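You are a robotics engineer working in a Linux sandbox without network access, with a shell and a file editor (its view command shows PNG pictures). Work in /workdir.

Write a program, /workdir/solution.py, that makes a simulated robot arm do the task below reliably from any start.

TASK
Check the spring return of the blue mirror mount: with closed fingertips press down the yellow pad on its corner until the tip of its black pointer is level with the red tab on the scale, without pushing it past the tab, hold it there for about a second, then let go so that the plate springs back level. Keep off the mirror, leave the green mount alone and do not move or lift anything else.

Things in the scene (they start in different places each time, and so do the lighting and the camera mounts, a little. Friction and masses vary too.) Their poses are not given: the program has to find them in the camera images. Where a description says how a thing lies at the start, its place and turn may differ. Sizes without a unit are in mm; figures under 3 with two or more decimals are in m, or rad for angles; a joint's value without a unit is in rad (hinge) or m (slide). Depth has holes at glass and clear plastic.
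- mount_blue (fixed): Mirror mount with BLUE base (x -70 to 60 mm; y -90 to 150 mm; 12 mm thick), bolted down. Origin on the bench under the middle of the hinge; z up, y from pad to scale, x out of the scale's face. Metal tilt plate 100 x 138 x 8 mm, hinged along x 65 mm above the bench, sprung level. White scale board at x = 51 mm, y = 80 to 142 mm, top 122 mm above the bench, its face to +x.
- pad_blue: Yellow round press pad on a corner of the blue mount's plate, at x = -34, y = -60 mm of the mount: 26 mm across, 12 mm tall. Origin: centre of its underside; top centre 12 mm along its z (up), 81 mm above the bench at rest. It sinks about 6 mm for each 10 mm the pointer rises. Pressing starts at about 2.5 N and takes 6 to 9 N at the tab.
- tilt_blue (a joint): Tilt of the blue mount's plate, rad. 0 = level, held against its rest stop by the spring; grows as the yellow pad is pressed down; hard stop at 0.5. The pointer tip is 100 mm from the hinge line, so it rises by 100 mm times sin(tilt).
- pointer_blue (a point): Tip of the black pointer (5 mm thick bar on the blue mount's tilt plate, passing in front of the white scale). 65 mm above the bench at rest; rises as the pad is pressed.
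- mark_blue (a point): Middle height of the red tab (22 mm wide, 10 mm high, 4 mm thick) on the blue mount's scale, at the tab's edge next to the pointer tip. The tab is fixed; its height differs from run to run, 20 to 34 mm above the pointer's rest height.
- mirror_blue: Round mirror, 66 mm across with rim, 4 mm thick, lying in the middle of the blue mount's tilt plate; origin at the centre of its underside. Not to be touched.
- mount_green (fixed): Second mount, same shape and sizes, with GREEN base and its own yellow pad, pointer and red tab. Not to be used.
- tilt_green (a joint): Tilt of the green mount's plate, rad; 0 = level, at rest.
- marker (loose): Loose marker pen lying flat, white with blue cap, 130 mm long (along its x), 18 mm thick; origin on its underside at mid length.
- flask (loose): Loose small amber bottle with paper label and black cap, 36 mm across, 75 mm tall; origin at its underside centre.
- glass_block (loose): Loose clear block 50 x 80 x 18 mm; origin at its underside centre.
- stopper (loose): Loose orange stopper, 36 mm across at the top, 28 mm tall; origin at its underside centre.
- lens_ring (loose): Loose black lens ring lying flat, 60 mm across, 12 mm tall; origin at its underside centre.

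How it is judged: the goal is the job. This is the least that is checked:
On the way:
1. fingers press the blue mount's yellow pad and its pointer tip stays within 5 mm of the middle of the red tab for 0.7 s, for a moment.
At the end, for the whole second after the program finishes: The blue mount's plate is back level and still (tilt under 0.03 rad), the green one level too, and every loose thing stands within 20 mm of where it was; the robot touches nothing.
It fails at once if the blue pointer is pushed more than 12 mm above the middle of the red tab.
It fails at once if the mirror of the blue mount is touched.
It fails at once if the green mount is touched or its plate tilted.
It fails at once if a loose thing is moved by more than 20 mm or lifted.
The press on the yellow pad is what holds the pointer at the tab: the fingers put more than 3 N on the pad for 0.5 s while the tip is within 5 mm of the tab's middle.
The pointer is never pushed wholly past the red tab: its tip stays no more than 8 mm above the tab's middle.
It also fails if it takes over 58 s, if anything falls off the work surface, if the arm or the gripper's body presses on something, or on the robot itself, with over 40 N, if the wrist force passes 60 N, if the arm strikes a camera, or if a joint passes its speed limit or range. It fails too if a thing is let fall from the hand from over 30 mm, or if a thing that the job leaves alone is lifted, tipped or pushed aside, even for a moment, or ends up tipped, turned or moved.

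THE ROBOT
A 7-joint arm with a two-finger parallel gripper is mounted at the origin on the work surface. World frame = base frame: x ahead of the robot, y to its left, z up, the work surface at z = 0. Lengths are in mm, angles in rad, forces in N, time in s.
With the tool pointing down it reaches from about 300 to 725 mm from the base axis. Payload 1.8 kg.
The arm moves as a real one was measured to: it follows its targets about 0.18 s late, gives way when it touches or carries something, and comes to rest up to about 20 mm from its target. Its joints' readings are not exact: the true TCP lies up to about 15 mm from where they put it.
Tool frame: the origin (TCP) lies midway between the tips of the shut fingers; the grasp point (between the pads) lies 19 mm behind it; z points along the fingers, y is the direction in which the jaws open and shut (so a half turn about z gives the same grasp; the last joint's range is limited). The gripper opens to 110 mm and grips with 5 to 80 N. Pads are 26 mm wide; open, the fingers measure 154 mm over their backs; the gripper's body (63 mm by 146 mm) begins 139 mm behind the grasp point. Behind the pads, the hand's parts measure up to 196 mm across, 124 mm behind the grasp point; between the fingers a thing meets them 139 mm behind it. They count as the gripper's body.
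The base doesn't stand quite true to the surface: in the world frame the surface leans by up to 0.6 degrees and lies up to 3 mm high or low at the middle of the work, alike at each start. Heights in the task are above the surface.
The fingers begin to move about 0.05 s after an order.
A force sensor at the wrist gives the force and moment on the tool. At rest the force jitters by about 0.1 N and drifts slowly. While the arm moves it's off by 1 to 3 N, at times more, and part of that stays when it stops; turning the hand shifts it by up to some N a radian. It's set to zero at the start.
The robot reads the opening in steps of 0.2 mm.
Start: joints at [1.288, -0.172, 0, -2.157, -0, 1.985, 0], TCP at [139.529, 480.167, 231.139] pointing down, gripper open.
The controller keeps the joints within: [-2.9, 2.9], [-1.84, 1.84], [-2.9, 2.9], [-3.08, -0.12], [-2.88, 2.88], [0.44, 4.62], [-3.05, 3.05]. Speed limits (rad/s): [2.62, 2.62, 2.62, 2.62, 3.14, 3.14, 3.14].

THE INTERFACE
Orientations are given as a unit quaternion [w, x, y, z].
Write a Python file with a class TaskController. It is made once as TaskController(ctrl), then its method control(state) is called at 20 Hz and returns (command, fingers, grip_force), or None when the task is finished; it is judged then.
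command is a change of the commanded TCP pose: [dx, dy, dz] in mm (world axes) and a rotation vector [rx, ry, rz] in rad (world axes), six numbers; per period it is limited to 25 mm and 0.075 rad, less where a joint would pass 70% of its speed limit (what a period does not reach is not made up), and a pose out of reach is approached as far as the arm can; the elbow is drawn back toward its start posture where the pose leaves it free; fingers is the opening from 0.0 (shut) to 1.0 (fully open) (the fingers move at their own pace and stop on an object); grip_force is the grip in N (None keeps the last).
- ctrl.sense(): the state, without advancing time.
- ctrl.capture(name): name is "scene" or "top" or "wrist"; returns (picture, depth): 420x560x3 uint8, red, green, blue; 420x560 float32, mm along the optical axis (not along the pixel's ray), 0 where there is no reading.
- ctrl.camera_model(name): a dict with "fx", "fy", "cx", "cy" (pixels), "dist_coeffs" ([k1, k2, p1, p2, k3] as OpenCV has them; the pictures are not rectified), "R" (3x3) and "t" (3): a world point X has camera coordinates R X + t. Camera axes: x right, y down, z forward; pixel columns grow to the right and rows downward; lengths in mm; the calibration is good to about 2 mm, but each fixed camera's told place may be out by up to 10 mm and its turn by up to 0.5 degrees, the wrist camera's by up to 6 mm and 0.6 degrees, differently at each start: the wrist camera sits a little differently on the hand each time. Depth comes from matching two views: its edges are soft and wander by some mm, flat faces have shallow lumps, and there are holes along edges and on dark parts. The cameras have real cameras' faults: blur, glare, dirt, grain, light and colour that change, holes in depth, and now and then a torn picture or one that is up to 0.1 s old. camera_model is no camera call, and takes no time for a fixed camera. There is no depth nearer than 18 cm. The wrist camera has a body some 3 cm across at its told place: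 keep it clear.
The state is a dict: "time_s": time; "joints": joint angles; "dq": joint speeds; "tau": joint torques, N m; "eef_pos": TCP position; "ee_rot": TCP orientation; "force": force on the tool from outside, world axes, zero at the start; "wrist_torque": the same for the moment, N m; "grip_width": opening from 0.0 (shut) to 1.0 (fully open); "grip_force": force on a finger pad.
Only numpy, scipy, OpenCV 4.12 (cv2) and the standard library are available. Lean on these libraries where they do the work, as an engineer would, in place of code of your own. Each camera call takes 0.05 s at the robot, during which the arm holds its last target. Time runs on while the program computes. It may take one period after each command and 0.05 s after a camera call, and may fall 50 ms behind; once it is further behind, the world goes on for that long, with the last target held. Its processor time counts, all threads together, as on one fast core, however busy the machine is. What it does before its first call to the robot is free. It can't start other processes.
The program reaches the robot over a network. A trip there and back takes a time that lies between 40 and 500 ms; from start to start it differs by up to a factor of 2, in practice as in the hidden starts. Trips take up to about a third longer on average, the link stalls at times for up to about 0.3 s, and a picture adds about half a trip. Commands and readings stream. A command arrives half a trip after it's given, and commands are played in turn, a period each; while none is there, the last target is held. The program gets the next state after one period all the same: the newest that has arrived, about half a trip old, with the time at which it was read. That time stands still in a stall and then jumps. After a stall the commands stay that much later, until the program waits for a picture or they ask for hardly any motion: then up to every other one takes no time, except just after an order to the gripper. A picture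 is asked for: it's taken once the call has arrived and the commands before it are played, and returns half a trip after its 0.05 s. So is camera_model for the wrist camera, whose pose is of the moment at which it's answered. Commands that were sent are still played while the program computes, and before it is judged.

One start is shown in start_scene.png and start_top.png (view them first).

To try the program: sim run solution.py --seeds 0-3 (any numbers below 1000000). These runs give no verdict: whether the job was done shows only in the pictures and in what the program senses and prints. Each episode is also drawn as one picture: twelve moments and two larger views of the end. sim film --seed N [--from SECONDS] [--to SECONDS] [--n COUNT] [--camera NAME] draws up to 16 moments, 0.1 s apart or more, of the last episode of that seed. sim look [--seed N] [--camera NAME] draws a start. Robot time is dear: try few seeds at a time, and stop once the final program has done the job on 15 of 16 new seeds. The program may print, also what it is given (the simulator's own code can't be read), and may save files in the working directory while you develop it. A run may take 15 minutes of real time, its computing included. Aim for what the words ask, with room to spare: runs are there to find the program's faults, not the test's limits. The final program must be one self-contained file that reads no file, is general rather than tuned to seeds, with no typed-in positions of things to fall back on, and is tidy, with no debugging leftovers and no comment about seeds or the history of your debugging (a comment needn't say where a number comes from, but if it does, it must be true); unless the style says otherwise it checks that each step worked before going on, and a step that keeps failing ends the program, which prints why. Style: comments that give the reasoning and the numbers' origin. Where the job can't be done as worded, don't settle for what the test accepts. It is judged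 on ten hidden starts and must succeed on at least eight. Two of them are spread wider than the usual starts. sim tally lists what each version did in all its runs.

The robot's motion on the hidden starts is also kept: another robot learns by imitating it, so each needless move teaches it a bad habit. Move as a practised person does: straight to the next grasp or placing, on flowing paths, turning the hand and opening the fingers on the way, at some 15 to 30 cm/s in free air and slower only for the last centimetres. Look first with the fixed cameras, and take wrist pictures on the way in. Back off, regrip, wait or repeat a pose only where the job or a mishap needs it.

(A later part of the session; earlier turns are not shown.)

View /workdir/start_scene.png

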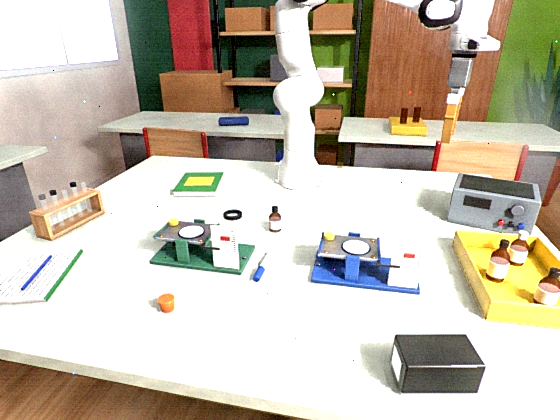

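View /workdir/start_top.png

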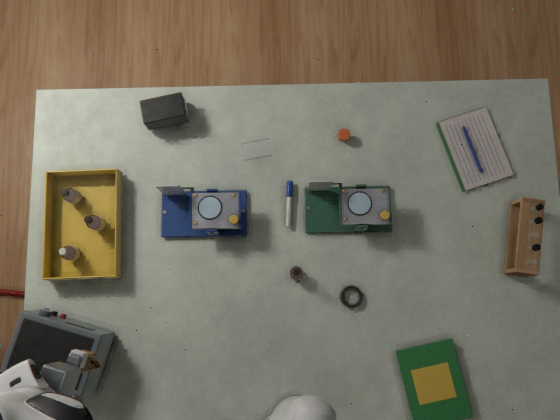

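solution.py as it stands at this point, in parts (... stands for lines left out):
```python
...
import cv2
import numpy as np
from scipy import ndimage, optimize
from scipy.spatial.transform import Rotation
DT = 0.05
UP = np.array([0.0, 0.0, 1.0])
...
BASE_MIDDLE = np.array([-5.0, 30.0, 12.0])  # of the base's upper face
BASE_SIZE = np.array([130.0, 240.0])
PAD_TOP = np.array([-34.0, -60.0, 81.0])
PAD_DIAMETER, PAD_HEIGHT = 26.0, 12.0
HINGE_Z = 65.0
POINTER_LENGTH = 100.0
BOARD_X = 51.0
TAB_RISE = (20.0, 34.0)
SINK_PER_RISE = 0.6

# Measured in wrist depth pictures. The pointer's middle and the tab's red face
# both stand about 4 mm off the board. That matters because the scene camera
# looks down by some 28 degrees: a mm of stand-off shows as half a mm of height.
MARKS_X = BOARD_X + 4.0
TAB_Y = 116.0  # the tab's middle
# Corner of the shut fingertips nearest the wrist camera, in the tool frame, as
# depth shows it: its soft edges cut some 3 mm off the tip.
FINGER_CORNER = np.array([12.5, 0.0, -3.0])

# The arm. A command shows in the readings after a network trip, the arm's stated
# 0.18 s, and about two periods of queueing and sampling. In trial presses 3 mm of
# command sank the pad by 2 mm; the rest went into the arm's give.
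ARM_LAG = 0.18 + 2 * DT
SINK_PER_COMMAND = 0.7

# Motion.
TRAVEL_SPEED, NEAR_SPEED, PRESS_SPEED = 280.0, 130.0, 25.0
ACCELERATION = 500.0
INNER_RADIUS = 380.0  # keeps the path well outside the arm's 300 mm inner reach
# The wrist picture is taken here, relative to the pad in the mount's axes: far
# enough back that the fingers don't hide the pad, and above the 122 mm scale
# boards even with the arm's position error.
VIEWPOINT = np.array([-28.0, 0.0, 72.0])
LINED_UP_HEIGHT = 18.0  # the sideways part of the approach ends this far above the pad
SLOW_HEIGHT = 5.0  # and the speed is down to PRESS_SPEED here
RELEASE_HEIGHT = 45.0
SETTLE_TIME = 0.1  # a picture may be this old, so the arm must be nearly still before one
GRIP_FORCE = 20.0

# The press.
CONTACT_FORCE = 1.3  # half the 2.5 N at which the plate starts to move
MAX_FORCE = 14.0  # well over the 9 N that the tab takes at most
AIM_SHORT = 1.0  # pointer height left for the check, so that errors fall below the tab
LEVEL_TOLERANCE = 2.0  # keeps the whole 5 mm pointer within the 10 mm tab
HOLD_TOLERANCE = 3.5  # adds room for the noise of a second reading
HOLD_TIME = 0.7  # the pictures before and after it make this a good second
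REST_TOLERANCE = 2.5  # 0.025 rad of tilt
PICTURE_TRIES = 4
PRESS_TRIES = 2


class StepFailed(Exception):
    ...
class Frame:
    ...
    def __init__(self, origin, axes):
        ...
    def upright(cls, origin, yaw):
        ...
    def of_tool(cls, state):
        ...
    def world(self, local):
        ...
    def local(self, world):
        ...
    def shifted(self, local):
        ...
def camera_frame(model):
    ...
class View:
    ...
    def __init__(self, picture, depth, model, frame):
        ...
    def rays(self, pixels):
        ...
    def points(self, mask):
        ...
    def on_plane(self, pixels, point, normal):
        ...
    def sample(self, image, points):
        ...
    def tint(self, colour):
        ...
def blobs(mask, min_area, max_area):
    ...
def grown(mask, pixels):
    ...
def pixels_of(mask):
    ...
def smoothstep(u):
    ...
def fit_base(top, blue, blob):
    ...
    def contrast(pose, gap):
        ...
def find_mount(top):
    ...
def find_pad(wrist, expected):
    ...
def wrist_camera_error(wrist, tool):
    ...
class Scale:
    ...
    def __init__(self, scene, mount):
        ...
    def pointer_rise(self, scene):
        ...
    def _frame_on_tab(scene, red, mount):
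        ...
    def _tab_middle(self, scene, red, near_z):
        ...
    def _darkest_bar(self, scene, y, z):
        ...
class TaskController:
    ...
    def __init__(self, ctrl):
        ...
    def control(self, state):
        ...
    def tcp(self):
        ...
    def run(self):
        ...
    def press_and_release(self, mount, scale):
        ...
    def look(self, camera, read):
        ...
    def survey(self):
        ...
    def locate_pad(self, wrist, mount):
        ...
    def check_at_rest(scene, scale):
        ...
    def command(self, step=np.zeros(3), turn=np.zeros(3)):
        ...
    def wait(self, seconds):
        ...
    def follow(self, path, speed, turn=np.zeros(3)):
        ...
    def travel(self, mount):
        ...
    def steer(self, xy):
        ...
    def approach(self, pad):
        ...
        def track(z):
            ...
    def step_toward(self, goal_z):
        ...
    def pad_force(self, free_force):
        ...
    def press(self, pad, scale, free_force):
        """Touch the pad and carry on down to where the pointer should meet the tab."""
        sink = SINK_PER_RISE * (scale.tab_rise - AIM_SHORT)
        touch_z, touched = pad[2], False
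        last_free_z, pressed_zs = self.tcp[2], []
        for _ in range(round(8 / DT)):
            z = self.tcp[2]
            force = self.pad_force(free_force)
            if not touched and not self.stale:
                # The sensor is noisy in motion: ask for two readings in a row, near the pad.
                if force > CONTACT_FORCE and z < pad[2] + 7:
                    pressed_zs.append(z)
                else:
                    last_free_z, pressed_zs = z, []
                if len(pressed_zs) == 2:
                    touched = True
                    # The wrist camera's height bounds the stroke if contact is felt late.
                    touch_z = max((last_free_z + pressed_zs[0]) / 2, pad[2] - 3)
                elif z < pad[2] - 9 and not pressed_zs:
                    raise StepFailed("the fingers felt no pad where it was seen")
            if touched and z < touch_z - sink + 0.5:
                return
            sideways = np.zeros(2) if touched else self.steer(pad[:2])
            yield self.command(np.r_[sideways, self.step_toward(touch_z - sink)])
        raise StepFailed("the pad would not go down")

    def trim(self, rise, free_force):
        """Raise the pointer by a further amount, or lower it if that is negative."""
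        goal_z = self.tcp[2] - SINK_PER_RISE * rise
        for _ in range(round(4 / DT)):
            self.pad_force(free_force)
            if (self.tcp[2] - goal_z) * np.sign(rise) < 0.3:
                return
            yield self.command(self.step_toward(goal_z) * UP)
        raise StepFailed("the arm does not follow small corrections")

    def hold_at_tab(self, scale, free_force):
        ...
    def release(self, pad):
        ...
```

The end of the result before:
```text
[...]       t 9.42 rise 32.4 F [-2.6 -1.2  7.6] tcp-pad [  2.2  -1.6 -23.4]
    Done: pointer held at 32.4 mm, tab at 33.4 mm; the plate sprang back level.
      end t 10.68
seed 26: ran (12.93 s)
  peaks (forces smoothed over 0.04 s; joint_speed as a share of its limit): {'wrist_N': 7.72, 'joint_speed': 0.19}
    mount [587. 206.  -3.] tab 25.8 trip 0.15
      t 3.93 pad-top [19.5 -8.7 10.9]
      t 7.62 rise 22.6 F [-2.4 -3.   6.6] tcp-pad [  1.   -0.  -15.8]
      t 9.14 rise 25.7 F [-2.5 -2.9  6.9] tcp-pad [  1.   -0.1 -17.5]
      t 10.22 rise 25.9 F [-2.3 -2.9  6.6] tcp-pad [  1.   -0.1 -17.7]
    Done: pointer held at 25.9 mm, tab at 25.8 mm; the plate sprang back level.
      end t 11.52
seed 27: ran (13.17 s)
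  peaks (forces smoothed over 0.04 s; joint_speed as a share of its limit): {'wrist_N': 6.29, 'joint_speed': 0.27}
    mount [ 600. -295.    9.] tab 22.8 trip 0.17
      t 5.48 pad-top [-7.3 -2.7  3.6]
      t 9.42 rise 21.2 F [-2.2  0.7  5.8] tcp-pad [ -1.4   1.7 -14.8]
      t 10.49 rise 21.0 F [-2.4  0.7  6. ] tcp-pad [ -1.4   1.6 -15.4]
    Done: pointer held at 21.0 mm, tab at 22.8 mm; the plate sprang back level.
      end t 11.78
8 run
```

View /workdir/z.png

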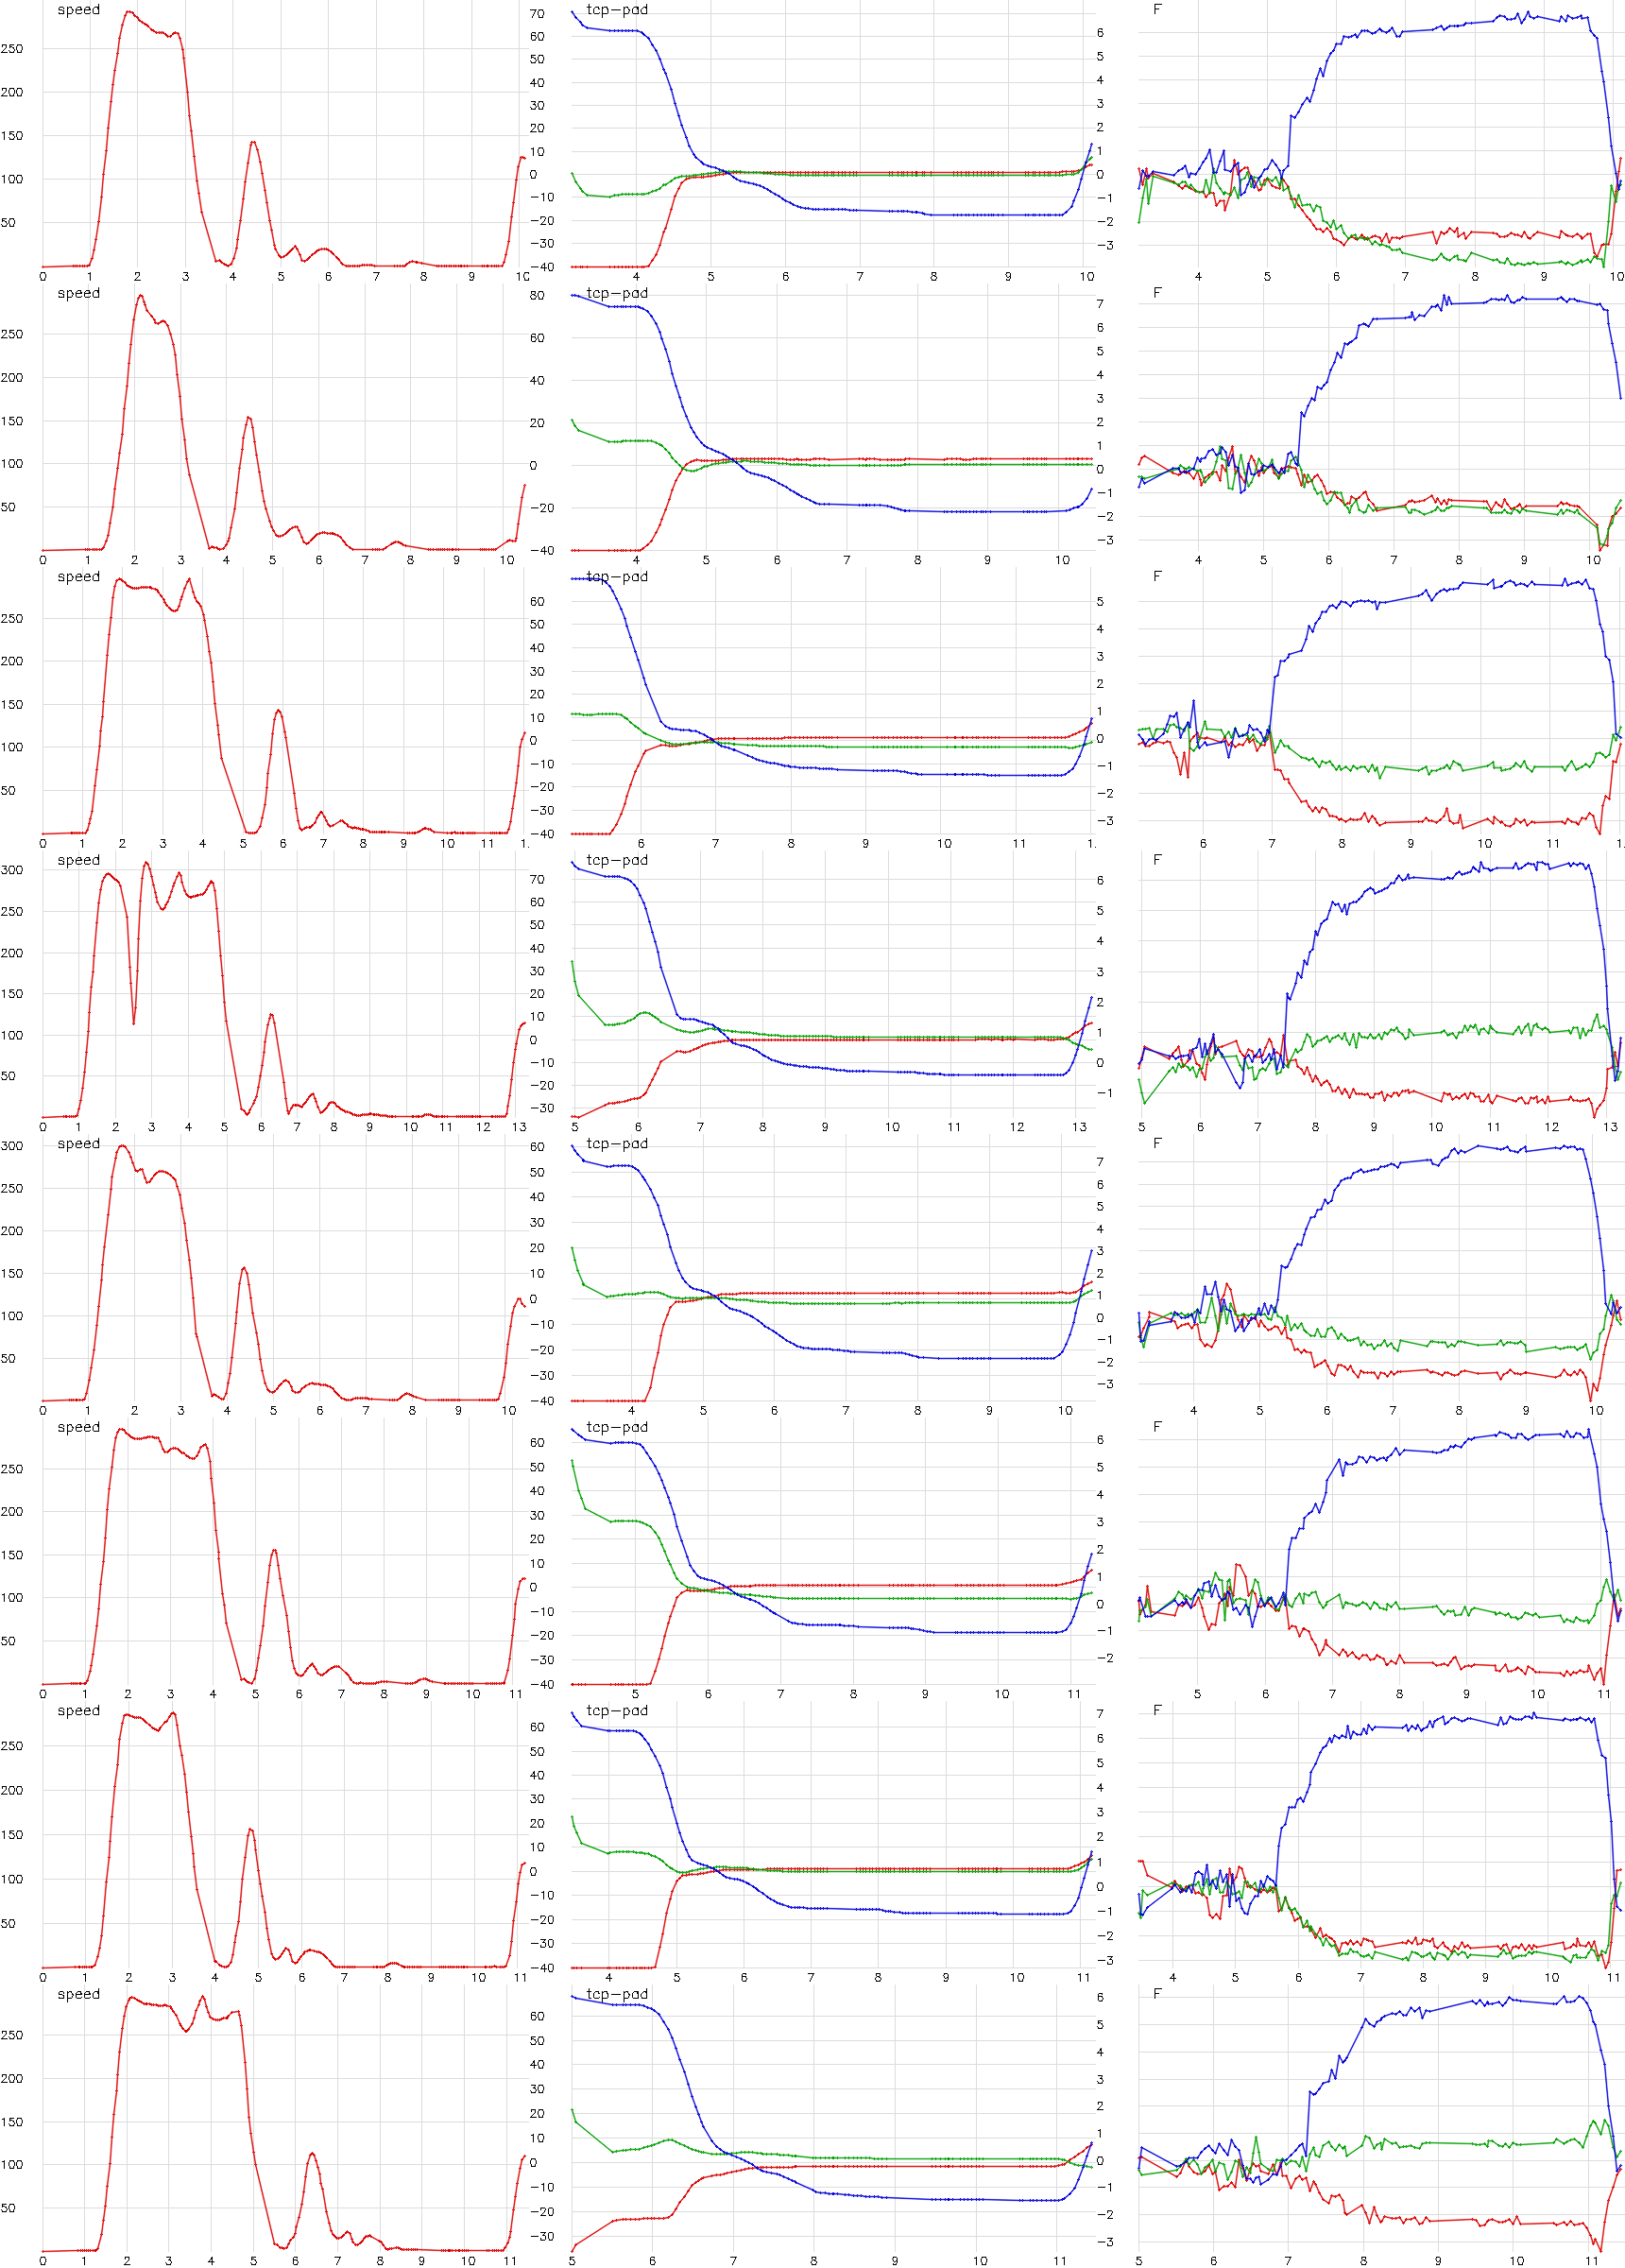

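```bash
cd /workdir; cat > t8.py <<'E'
from solution import *
import pickle,glob,sys
rows=[]
for f in sorted(glob.glob('d/r_*'))[-int(sys.argv[1]):]:
    log,pics,M,info,_=pickle.load(open(f,'rb'))
    V=lambda p:View(*p[1],M[p[0]],camera_frame(M[p[0]]))
    m=Frame(*info['mount']);sc=[p for p in pics if p[0]=='scene'];S=Scale(V(sc[0]),m)
    t=np.array([l[0]['time_s'] for l in log]);P=np.array([l[0]['eef_pos'] for l in log]);F=np.array([l[0]['force'][2] for l in log])
    near=P[:,2]<info['pad'][2]+7;i=np.argmax(near&(F-np.median(F[np.argmax(near)-12:np.argmax(near)])>1.3));zc=(P[i,2]+P[i-1,2])/2
    r=S.pointer_rise(V(sc[-2]));zh=sc[-2][2]['eef_pos'][2]
    k=(P[:,2]<zh+(5-abs(r-S.tab_rise))*.65);k3=P[:,2]<zh+1
    print('touch-pad %.1f ratio %.3f err %.1f first %.1f  within5 %.1fs still %.1fs  rest %.1f'%(zc-info['pad'][2],(zc-zh)/r,r-S.tab_rise,S.pointer_rise(V(sc[1]))-S.tab_rise,np.ptp(t[k]),np.ptp(t[k3]),S.pointer_rise(V(sc[-1]))))
    Y,Z=np.meshgrid(np.arange(65,150,.33),S.rest_z+np.arange(55,-15,-.33));v=V(sc[-2]);G=S.frame.world(np.dstack([Y*0+MARKS_X,Y,Z]))
    im=np.dstack([v.sample(v.rgb[...,c],G) for c in (2,1,0)]).astype('u1').copy()
    for z,x,c in((r,(95,112),(0,255,0)),(S.tab_rise,(190,215),(255,0,0))):cv2.line(im,(x[0],int((55-z)/.33)),(x[1],int((55-z)/.33)),c)
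    rows.append(im)
cv2.imwrite('z.png',np.vstack([np.hstack(rows[i:i+4]) for i in range(0,len(rows),4)]))
E
python3 t8.py 12
```

View /workdir/z.png

```text
touch-pad -1.7 ratio 0.664 err 1.4 first 1.6  within5 2.2s still 1.6s  rest 0.0
touch-pad -2.0 ratio 0.602 err 0.3 first -0.5  within5 2.2s still 1.6s  rest 0.0
touch-pad 0.3 ratio 0.647 err 0.6 first -2.9  within5 3.0s still 1.9s  rest 0.0
touch-pad -0.9 ratio 0.679 err 0.2 first -2.5  within5 3.0s still 2.3s  rest 0.0
touch-pad -1.5 ratio 0.683 err -1.4 first -3.0  within5 2.9s still 1.9s  rest 0.2
touch-pad -2.2 ratio 0.681 err -0.0 first -5.4  within5 2.8s still 2.3s  rest -0.2
touch-pad -0.7 ratio 0.687 err -0.5 first -3.3  within5 3.3s still 2.1s  rest 0.0
touch-pad -0.2 ratio 0.623 err -0.1 first -2.2  within5 3.9s still 2.3s  rest 0.4
touch-pad -1.8 ratio 0.668 err -1.0 first -4.0  within5 2.5s still 1.9s  rest -0.2
touch-pad -1.6 ratio 0.684 err -1.1 first -3.4  within5 2.9s still 1.9s  rest 0.0
touch-pad -1.1 ratio 0.640 err 0.1 first -3.2  within5 4.2s still 2.6s  rest 0.0
touch-pad -1.6 ratio 0.657 err -1.8 first -1.6  within5 2.6s still 1.6s  rest 0.2
```

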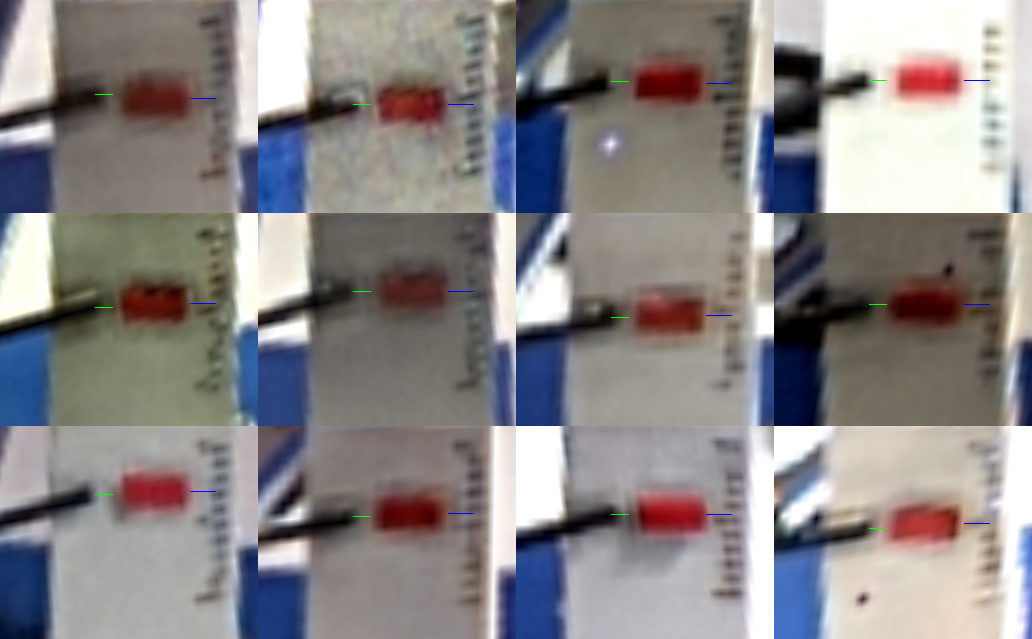

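```bash
cd /workdir; python3 - <<'E'
s=open('solution.py').read()
s=s.replace("SINK_PER_RISE = 0.6\n","")
s=s.replace("SINK_PER_COMMAND = 0.7\n",'''SINK_PER_COMMAND = 0.65
# TCP travel per mm of pointer: the mount's levers give 0.6, and trial presses,
# which include the give that the joints don't read, gave 0.60 to 0.69.
SINK_PER_RISE = 0.65
''')
s=s.replace("AIM_SHORT = 1.0  # pointer height left for the check, so that errors fall below the tab\n","STROKE_SLACK = 0.8  # the stroke ends this short, so that its errors tend to fall below the tab\n")
s=s.replace("sink = SINK_PER_RISE * (scale.tab_rise - AIM_SHORT)","sink = SINK_PER_RISE * scale.tab_rise")
s=s.replace("touch_z - sink + 0.5","touch_z - sink + STROKE_SLACK").replace("pad[2] - 3)","pad[2] - 4)")
s=s.replace("HOLD_TOLERANCE = 3.5","HOLD_TOLERANCE = 3.0").replace("HOLD_TIME = 0.7  # the pictures before and after it make this a good second","HOLD_TIME = 0.5  # the pictures before and after it and the arm's lag make this a good second")
open('solution.py','w').write(s)
E
cat solution.py devtail.py > dev.py; sim run dev.py --seeds 30-33 | grep -v -e drawn -e printed; python3 t8.py 4
(cat dev.py; cat <<'E'
_U=TaskController
class TaskController(_U):
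    n=0
    def locate_pad(s,w,m):
        s.n+=1
        return super().locate_pad(w,m)+UP*(25 if s.n==1 else 0)
    def press(s,pad,scale,ff):
        scale.tab_rise+=4.5
        try: yield from super().press(pad,scale,ff)
        finally: scale.tab_rise-=4.5
E
) | sed 's#d/r_#d/f_#' > fault.py; sim run fault.py --seeds 31
```

```text
seed 30: ran (10.0 s)
  peaks (forces smoothed over 0.04 s; joint_speed as a share of its limit): {'wrist_N': 7.58, 'joint_speed': 0.19}
    mount [443. 248.  -7.] tab 29.2 trip 0.16
      t 3.46 pad-top [20.  -0.  13.3]
      t 6.53 rise 28.4 F [-2.8 -2.2  6.3] tcp-pad [ -1.2  -3.5 -20.4]
      t 7.33 rise 28.4 F [-2.9 -2.3  6.3] tcp-pad [ -1.2  -3.5 -20.4]
    Done: pointer held at 28.4 mm, tab at 29.2 mm; the plate sprang back level.
      end t 8.62
seed 31: ran (12.57 s)
  peaks (forces smoothed over 0.04 s; joint_speed as a share of its limit): {'wrist_N': 8.37, 'joint_speed': 0.22}
    mount [ 540. -238.    8.] tab 34.8 trip 0.15
      t 5.03 pad-top [-12.6 -13.    4.1]
      t 8.89 rise 34.1 F [-3.6 -0.2  7.7] tcp-pad [  1.7  -1.5 -25. ]
      t 9.83 rise 34.7 F [-3.3 -0.5  7.7] tcp-pad [  1.9  -1.6 -25.4]
    Done: pointer held at 34.7 mm, tab at 34.8 mm; the plate sprang back level.
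      end t 11.2
seed 32: ran (12.58 s)
  peaks (forces smoothed over 0.04 s; joint_speed as a share of its limit): {'wrist_N': 7.64, 'joint_speed': 0.2}
    mount [559. -89.   9.] tab 28.2 trip 0.2
      t 4.78 pad-top [  6.7 -28.2   2.4]
      t 8.73 rise 29.2 F [-3.1 -1.7  6.8] tcp-pad [  2.1  -2.3 -22.2]
      t 9.64 rise 29.2 F [-3.5 -1.7  6.9] tcp-pad [  2.1  -2.3 -22.4]
    Done: pointer held at 29.2 mm, tab at 28.2 mm; the plate sprang back level.
      end t 11.13
seed 33: ran (11.6 s)
  peaks (forces smoothed over 0.04 s; joint_speed as a share of its limit): {'wrist_N': 6.76, 'joint_speed': 0.26}
    mount [ 618. -189.    7.] tab 21.0 trip 0.1
      t 4.79 pad-top [  5.8 -10.7   4.6]
      t 8.29 rise 22.2 F [-2.7 -0.1  5.9] tcp-pad [ -1.9   1.4 -15.1]
      t 9.03 rise 22.4 F [-2.7 -0.3  5.9] tcp-pad [ -1.9   1.3 -15.6]
    Done: pointer held at 22.4 mm, tab at 21.0 mm; the plate sprang back level.
      end t 10.24
4 run
touch-pad -1.6 ratio 0.662 err -0.8 first -0.8  within5 1.9s still 1.8s  rest -0.2
touch-pad -1.7 ratio 0.620 err 1.4 first 1.2  within5 2.1s still 1.6s  rest 0.0
touch-pad -1.8 ratio 0.682 err -0.1 first -0.7  within5 2.4s still 1.9s  rest -0.2
touch-pad -4.1 ratio 0.627 err 1.0 first 1.0  within5 2.1s still 1.9s  rest 0.2
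seed 31: ran (16.86 s)
  peaks (forces smoothed over 0.04 s; joint_speed as a share of its limit): {'wrist_N': 8.57, 'joint_speed': 0.22}
  printed:
    mount [ 540. -238.    8.] tab 34.8 trip 0.15
      t 5.03 pad-top [-12.6 -13.   29.1]
    Trying again: the fingers felt no pad where it was seen.
      t 8.78 pad-top [-16.5 -10.4   7.5]
      t 13.18 rise 36.2 F [-2.7  0.1  8.3] tcp-pad [ -1.7  -1.6 -29. ]
      t 14.06 rise 36.3 F [-2.7  0.1  8.3] tcp-pad [ -1.8  -1.6 -29.1]
    Done: pointer held at 36.3 mm, tab at 34.8 mm; the plate sprang back level.
      end t 15.47
seed 31 drawn, picture: /workdir/pics/film_38_31.png
1 run
```

```bash
cd /workdir; python3 - <<'E'
s=open('solution.py').read()
s=s.replace("SETTLE_TIME = 0.1  # a picture may be this old, so the arm must be nearly still before one","SETTLE_TIME = 0.2  # the arm's lag: a wrist picture may be 0.1 s old, so the hand must be still")
s=s.replace("HOLD_TIME = 0.5 ","HOLD_TIME = 0.35 ")
open('solution.py','w').write(s)
E
(cat solution.py devtail.py; cat <<'E'
_U=TaskController
class TaskController(_U):
    def press(s,pad,scale,ff):
        scale.tab_rise+=3.5
        try: yield from super().press(pad,scale,ff)
        finally: scale.tab_rise-=3.5
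E
) | sed 's#d/r_#d/f_#' > fault.py; sim run fault.py --seeds 33; sed -n 1,75p solution.py
```

```text
seed 33: ran (14.27 s)
  peaks (forces smoothed over 0.04 s; joint_speed as a share of its limit): {'wrist_N': 7.53, 'joint_speed': 0.26}
  printed:
    mount [ 618. -189.    7.] tab 21.0 trip 0.1
      t 4.88 pad-top [ 5.4 -9.6  6.2]
      t 8.44 rise 24.5 F [-2.8  0.1  6.7] tcp-pad [ -2.1   1.  -18.7]
      t 11.15 rise 21.6 F [-3.2  0.4  5.7] tcp-pad [ -0.3   0.4 -16.4]
      t 11.73 rise 21.4 F [-3.3  0.3  5.6] tcp-pad [ -0.3   0.4 -16.4]
    Done: pointer held at 21.4 mm, tab at 21.0 mm; the plate sprang back level.
      end t 12.92
seed 33 drawn, picture: /workdir/pics/film_39_33.png
1 run
"""Check the spring return of the blue mirror mount.

The top camera finds the mount and the scene camera reads the red tab's height.
The hand shuts on its way to a point just short of the yellow pad, where one
wrist picture places the pad relative to the fingertips. From there it comes
down and presses in one stroke, whose depth counts from the felt contact. The
scene camera then checks the pointer: at the tab, still there after the hold,
and back at rest once the hand has let go.

Units are mm, rad, N and s.
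"""
import cv2
import numpy as np
from scipy import ndimage, optimize
from scipy.spatial.transform import Rotation

DT = 0.05
UP = np.array([0.0, 0.0, 1.0])

# The mount in its own frame, from the task description.
BASE_MIDDLE = np.array([-5.0, 30.0, 12.0])  # of the base's upper face
BASE_SIZE = np.array([130.0, 240.0])
PAD_TOP = np.array([-34.0, -60.0, 81.0])
PAD_DIAMETER, PAD_HEIGHT = 26.0, 12.0
HINGE_Z = 65.0
POINTER_LENGTH = 100.0
BOARD_X = 51.0
TAB_RISE = (20.0, 34.0)

# Measured in wrist depth pictures. The pointer's middle and the tab's red face
# both stand about 4 mm off the board. That matters because the scene camera
# looks down by some 28 degrees: a mm of stand-off shows as half a mm of height.
MARKS_X = BOARD_X + 4.0
TAB_Y = 116.0  # the tab's middle
# Corner of the shut fingertips nearest the wrist camera, in the tool frame, as
# depth shows it: its soft edges cut some 3 mm off the tip.
FINGER_CORNER = np.array([12.5, 0.0, -3.0])

# The arm. A command shows in the readings after a network trip, the arm's stated
# 0.18 s, and about two periods of queueing and sampling. In trial presses 3 mm of
# command sank the pad by 2 mm; the rest went into the arm's give.
ARM_LAG = 0.18 + 2 * DT
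SINK_PER_COMMAND = 0.65
# TCP travel per mm of pointer: the mount's levers give 0.6, and trial presses,
# which include the give that the joints don't read, gave 0.60 to 0.69.
SINK_PER_RISE = 0.65

# Motion.
TRAVEL_SPEED, NEAR_SPEED, PRESS_SPEED = 280.0, 130.0, 25.0
ACCELERATION = 500.0
INNER_RADIUS = 380.0  # keeps the path well outside the arm's 300 mm inner reach
# The wrist picture is taken here, relative to the pad in the mount's axes: far
# enough back that the fingers don't hide the pad, and above the 122 mm scale
# boards even with the arm's position error.
VIEWPOINT = np.array([-28.0, 0.0, 72.0])
LINED_UP_HEIGHT = 18.0  # the sideways part of the approach ends this far above the pad
SLOW_HEIGHT = 5.0  # and the speed is down to PRESS_SPEED here
RELEASE_HEIGHT = 45.0
SETTLE_TIME = 0.2  # the arm's lag: a wrist picture may be 0.1 s old, so the hand must be still
GRIP_FORCE = 20.0

# The press.
CONTACT_FORCE = 1.3  # half the 2.5 N at which the plate starts to move
MAX_FORCE = 14.0  # well over the 9 N that the tab takes at most
STROKE_SLACK = 0.8  # the stroke ends this short, so that its errors tend to fall below the tab
LEVEL_TOLERANCE = 2.0  # keeps the whole 5 mm pointer within the 10 mm tab
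HOLD_TOLERANCE = 3.0  # adds room for the noise of a second reading
HOLD_TIME = 0.35  # the pictures before and after it and the arm's lag make this a good second
REST_TOLERANCE = 2.5  # 0.025 rad of tilt
PICTURE_TRIES = 4
PRESS_TRIES = 2


class StepFailed(Exception):
    """A step of the job did not work; the message says why."""
```

```bash
cd /workdir; python3 - <<'E'
s=open('solution.py').read()
s=s.replace('''# TCP travel per mm of pointer: the mount's levers give 0.6, and trial presses,
# which include the give that the joints don't read, gave 0.60 to 0.69.''','''# TCP travel from the felt contact per mm of pointer: the mount's levers give
# about 0.6, and trial presses gave 0.60 to 0.69.''')
s=s.replace("# depth shows it: its soft edges cut some 3 mm off the tip.","# depth shows it: some 3 mm short of where contact is felt.")
s=s.replace("        for _ in range(round(4 / DT)):","        for _ in range(round(6 / DT)):  # backing off is slow: joint friction has to reverse")
open('solution.py','w').write(s)
E
sim run solution.py --seeds 100-107 | grep -v -e printed; sim run solution.py --seeds 108-115 | grep -v printed
```

```text
seed 100: ran (10.06 s)
  peaks (forces smoothed over 0.04 s; joint_speed as a share of its limit): {'wrist_N': 7.27, 'joint_speed': 0.18}
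    Done: pointer held at 25.1 mm, tab at 25.6 mm; the plate sprang back level.
seed 101: ran (12.54 s)
  peaks (forces smoothed over 0.04 s; joint_speed as a share of its limit): {'wrist_N': 7.84, 'joint_speed': 0.23}
    Done: pointer held at 28.6 mm, tab at 29.8 mm; the plate sprang back level.
seed 102: ran (10.21 s)
  peaks (forces smoothed over 0.04 s; joint_speed as a share of its limit): {'wrist_N': 7.1, 'joint_speed': 0.15}
    Done: pointer held at 23.4 mm, tab at 24.8 mm; the plate sprang back level.
seed 103: ran (12.77 s)
  peaks (forces smoothed over 0.04 s; joint_speed as a share of its limit): {'wrist_N': 8.14, 'joint_speed': 0.3}
    Done: pointer held at 31.5 mm, tab at 30.6 mm; the plate sprang back level.
seed 104: ran (10.99 s)
  peaks (forces smoothed over 0.04 s; joint_speed as a share of its limit): {'wrist_N': 8.01, 'joint_speed': 0.18}
    Done: pointer held at 26.9 mm, tab at 27.2 mm; the plate sprang back level.
seed 105: ran (11.32 s)
  peaks (forces smoothed over 0.04 s; joint_speed as a share of its limit): {'wrist_N': 8.54, 'joint_speed': 0.18}
    Done: pointer held at 30.7 mm, tab at 30.6 mm; the plate sprang back level.
seed 106: ran (11.74 s)
  peaks (forces smoothed over 0.04 s; joint_speed as a share of its limit): {'wrist_N': 6.89, 'joint_speed': 0.27}
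    Done: pointer held at 24.7 mm, tab at 22.6 mm; the plate sprang back level.
seed 107: ran (9.82 s)
  peaks (forces smoothed over 0.04 s; joint_speed as a share of its limit): {'wrist_N': 6.64, 'joint_speed': 0.18}
    Done: pointer held at 21.8 mm, tab at 22.2 mm; the plate sprang back level.
seed 100 drawn, picture: /workdir/pics/film_47_100.png
seed 101 drawn, picture: /workdir/pics/film_47_101.png
seed 102 drawn, picture: /workdir/pics/film_47_102.png
seed 103 drawn, picture: /workdir/pics/film_47_103.png
seed 104 drawn, picture: /workdir/pics/film_47_104.png
seed 105 drawn, picture: /workdir/pics/film_47_105.png
seed 106 drawn, picture: /workdir/pics/film_47_106.png
seed 107 drawn, picture: /workdir/pics/film_47_107.png
8 run
seed 108: ran (10.14 s)
  peaks (forces smoothed over 0.04 s; joint_speed as a share of its limit): {'wrist_N': 7.2, 'joint_speed': 0.19}
    Done: pointer held at 27.6 mm, tab at 28.0 mm; the plate sprang back level.
seed 109: ran (12.81 s)
  peaks (forces smoothed over 0.04 s; joint_speed as a share of its limit): {'wrist_N': 8.08, 'joint_speed': 0.27}
    Done: pointer held at 29.6 mm, tab at 28.0 mm; the plate sprang back level.
seed 110: ran (11.49 s)
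  peaks (forces smoothed over 0.04 s; joint_speed as a share of its limit): {'wrist_N': 6.88, 'joint_speed': 0.22}
    Done: pointer held at 24.2 mm, tab at 23.6 mm; the plate sprang back level.
seed 111: ran (11.75 s)
  peaks (forces smoothed over 0.04 s; joint_speed as a share of its limit): {'wrist_N': 8.35, 'joint_speed': 0.18}
    Done: pointer held at 31.1 mm, tab at 30.4 mm; the plate sprang back level.
seed 112: ran (10.56 s)
  peaks (forces smoothed over 0.04 s; joint_speed as a share of its limit): {'wrist_N': 8.44, 'joint_speed': 0.15}
    Done: pointer held at 31.8 mm, tab at 31.4 mm; the plate sprang back level.
seed 113: ran (10.39 s)
  peaks (forces smoothed over 0.04 s; joint_speed as a share of its limit): {'wrist_N': 7.26, 'joint_speed': 0.17}
    Done: pointer held at 28.4 mm, tab at 29.4 mm; the plate sprang back level.
seed 114: ran (11.33 s)
  peaks (forces smoothed over 0.04 s; joint_speed as a share of its limit): {'wrist_N': 6.29, 'joint_speed': 0.26}
    Done: pointer held at 21.4 mm, tab at 21.0 mm; the plate sprang back level.
seed 115: ran (12.02 s)
  peaks (forces smoothed over 0.04 s; joint_speed as a share of its limit): {'wrist_N': 6.91, 'joint_speed': 0.24}
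    Done: pointer held at 24.5 mm, tab at 23.4 mm; the plate sprang back level.
seed 108 drawn, picture: /workdir/pics/film_55_108.png
seed 109 drawn, picture: /workdir/pics/film_55_109.png
seed 110 drawn, picture: /workdir/pics/film_55_110.png
seed 111 drawn, picture: /workdir/pics/film_55_111.png
seed 112 drawn, picture: /workdir/pics/film_55_112.png
seed 113 drawn, picture: /workdir/pics/film_55_113.png
seed 114 drawn, picture: /workdir/pics/film_55_114.png
seed 115 drawn, picture: /workdir/pics/film_55_115.png
8 run
```

```bash
cd /workdir; sim film --seed 106 --from 6.5 --to 11 --n 16 --camera wrist; cp $(ls -t pics/*|head -1) z2.png; python3 - <<'E'
import cv2,numpy as np,glob
I=[cv2.imread(f) for f in sorted(glob.glob('pics/film_47_*')+glob.glob('pics/film_55_*'))]
T=[np.hstack([i[0:225,0:300][70:200],i[450:675,0:300][70:200],i[450:675,900:1200][70:200]]) for i in I]
cv2.imwrite('z.png',np.vstack([np.hstack(T[i:i+2]) for i in range(0,16,2)]))
E
sim tally | tail -15
```

View /workdir/z.png

View /workdir/z2.png

```text
picture: /workdir/pics/part_1_106.png
version 1, probe.py: 2 runs, on seeds 0-1; peak wrist force 0 N, highest fall 0 mm, largest shift of a thing to be left alone 0 mm
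version 2, probe.py: 16 runs, on seeds 2-17; peak wrist force 0 N, highest fall 0 mm, largest shift of a thing to be left alone 0 mm
version 3, exp.py: 2 runs, on seeds 3-4; peak wrist force 7 N, highest fall 0 mm, largest shift of a thing to be left alone 0 mm
version 4, exp2.py: 1 runs, on seeds 4; peak wrist force 1 N, highest fall 0 mm, largest shift of a thing to be left alone 0 mm
version 5, dev.py: 4 runs, on seeds 0-3; peak wrist force 7 N, highest fall 0 mm, largest shift of a thing to be left alone 0 mm
version 6, dev.py: 8 runs, on seeds 20-27; peak wrist force 8 N, highest fall 0 mm, largest shift of a thing to be left alone 0 mm
version 7, dev.py: 4 runs, on seeds 30-33; peak wrist force 8 N, highest fall 0 mm, largest shift of a thing to be left alone 0 mm
version 8, fault.py: 1 runs, on seeds 31; peak wrist force 9 N, highest fall 0 mm, largest shift of a thing to be left alone 0 mm
version 9, fault.py: 1 runs, on seeds 33; peak wrist force 8 N, highest fall 0 mm, largest shift of a thing to be left alone 0 mm
version 10, solution.py as it stands: 16 runs, on seeds 100-115; peak wrist force 8 N, highest fall 0 mm, largest shift of a thing to be left alone 0 mm
```

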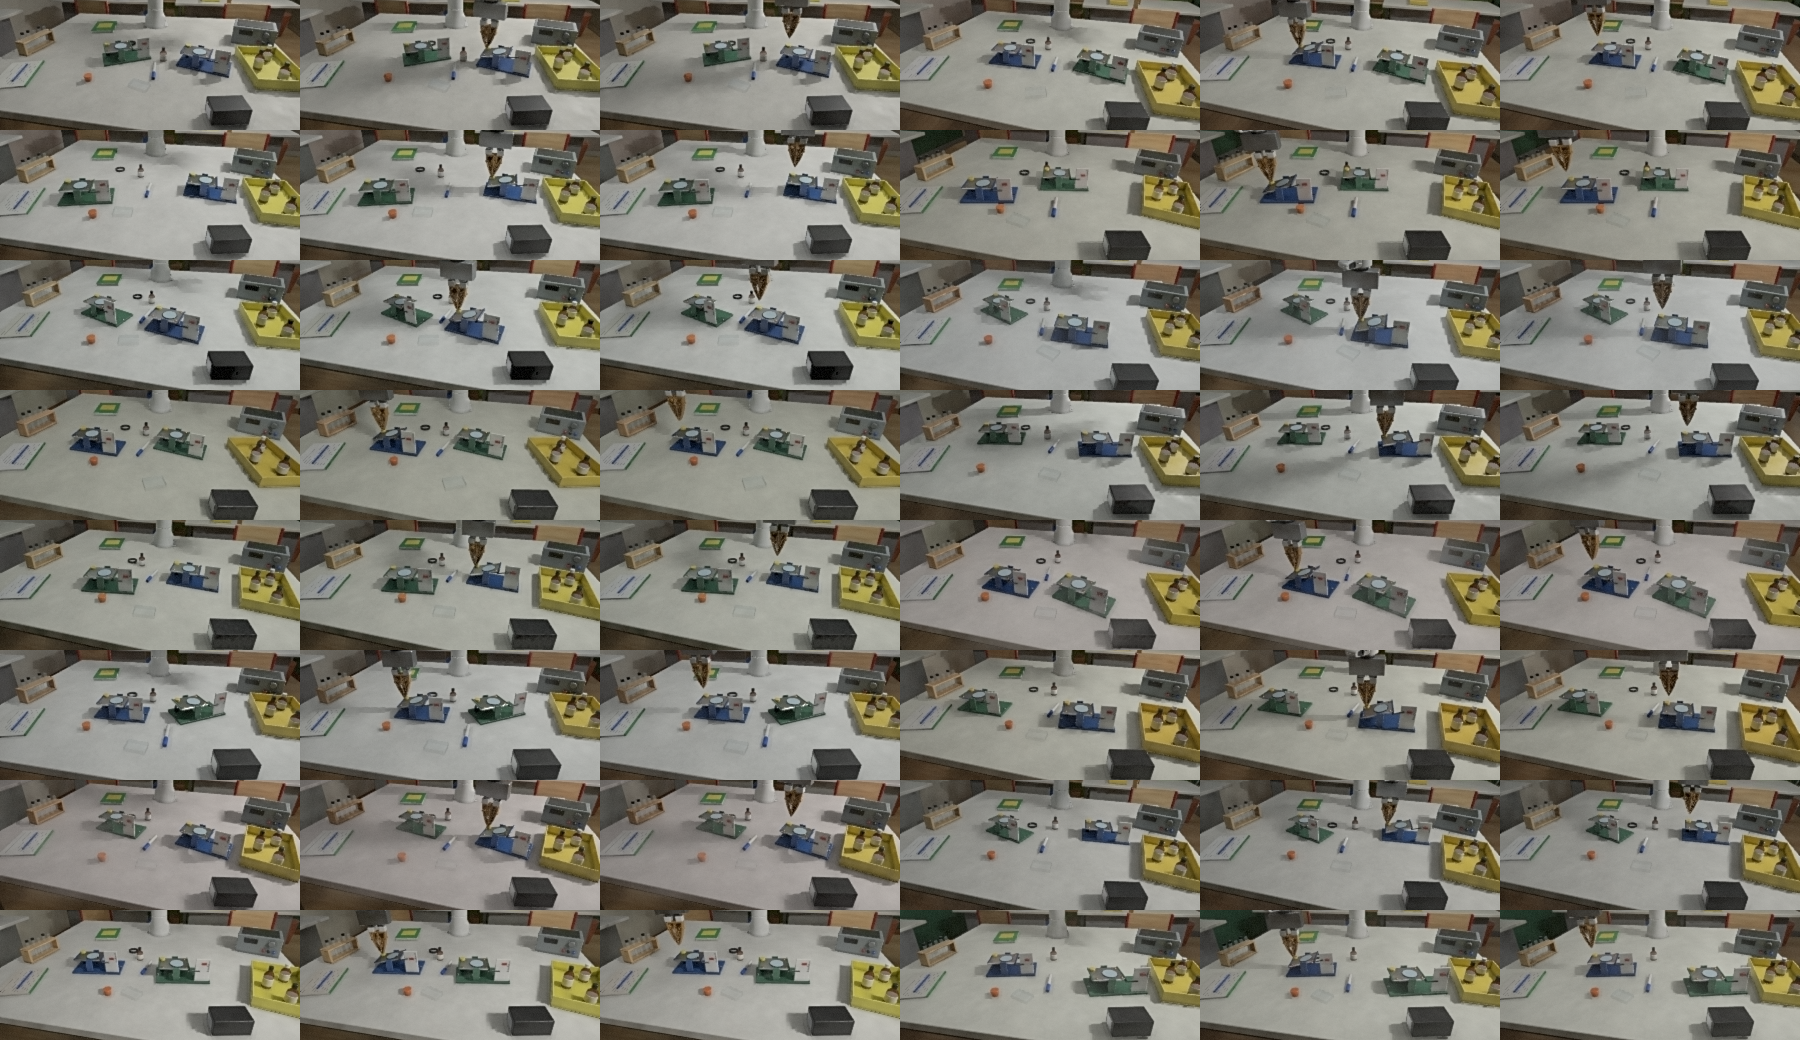

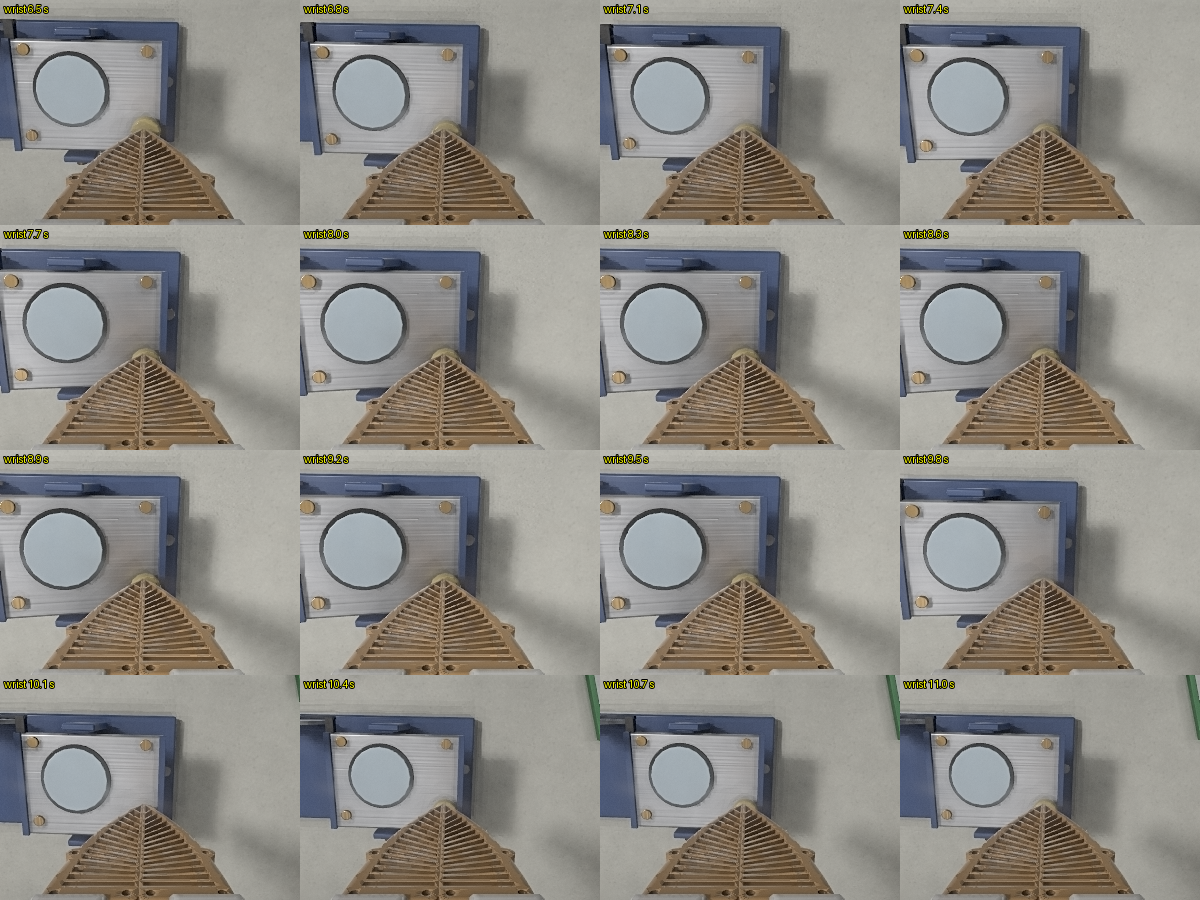

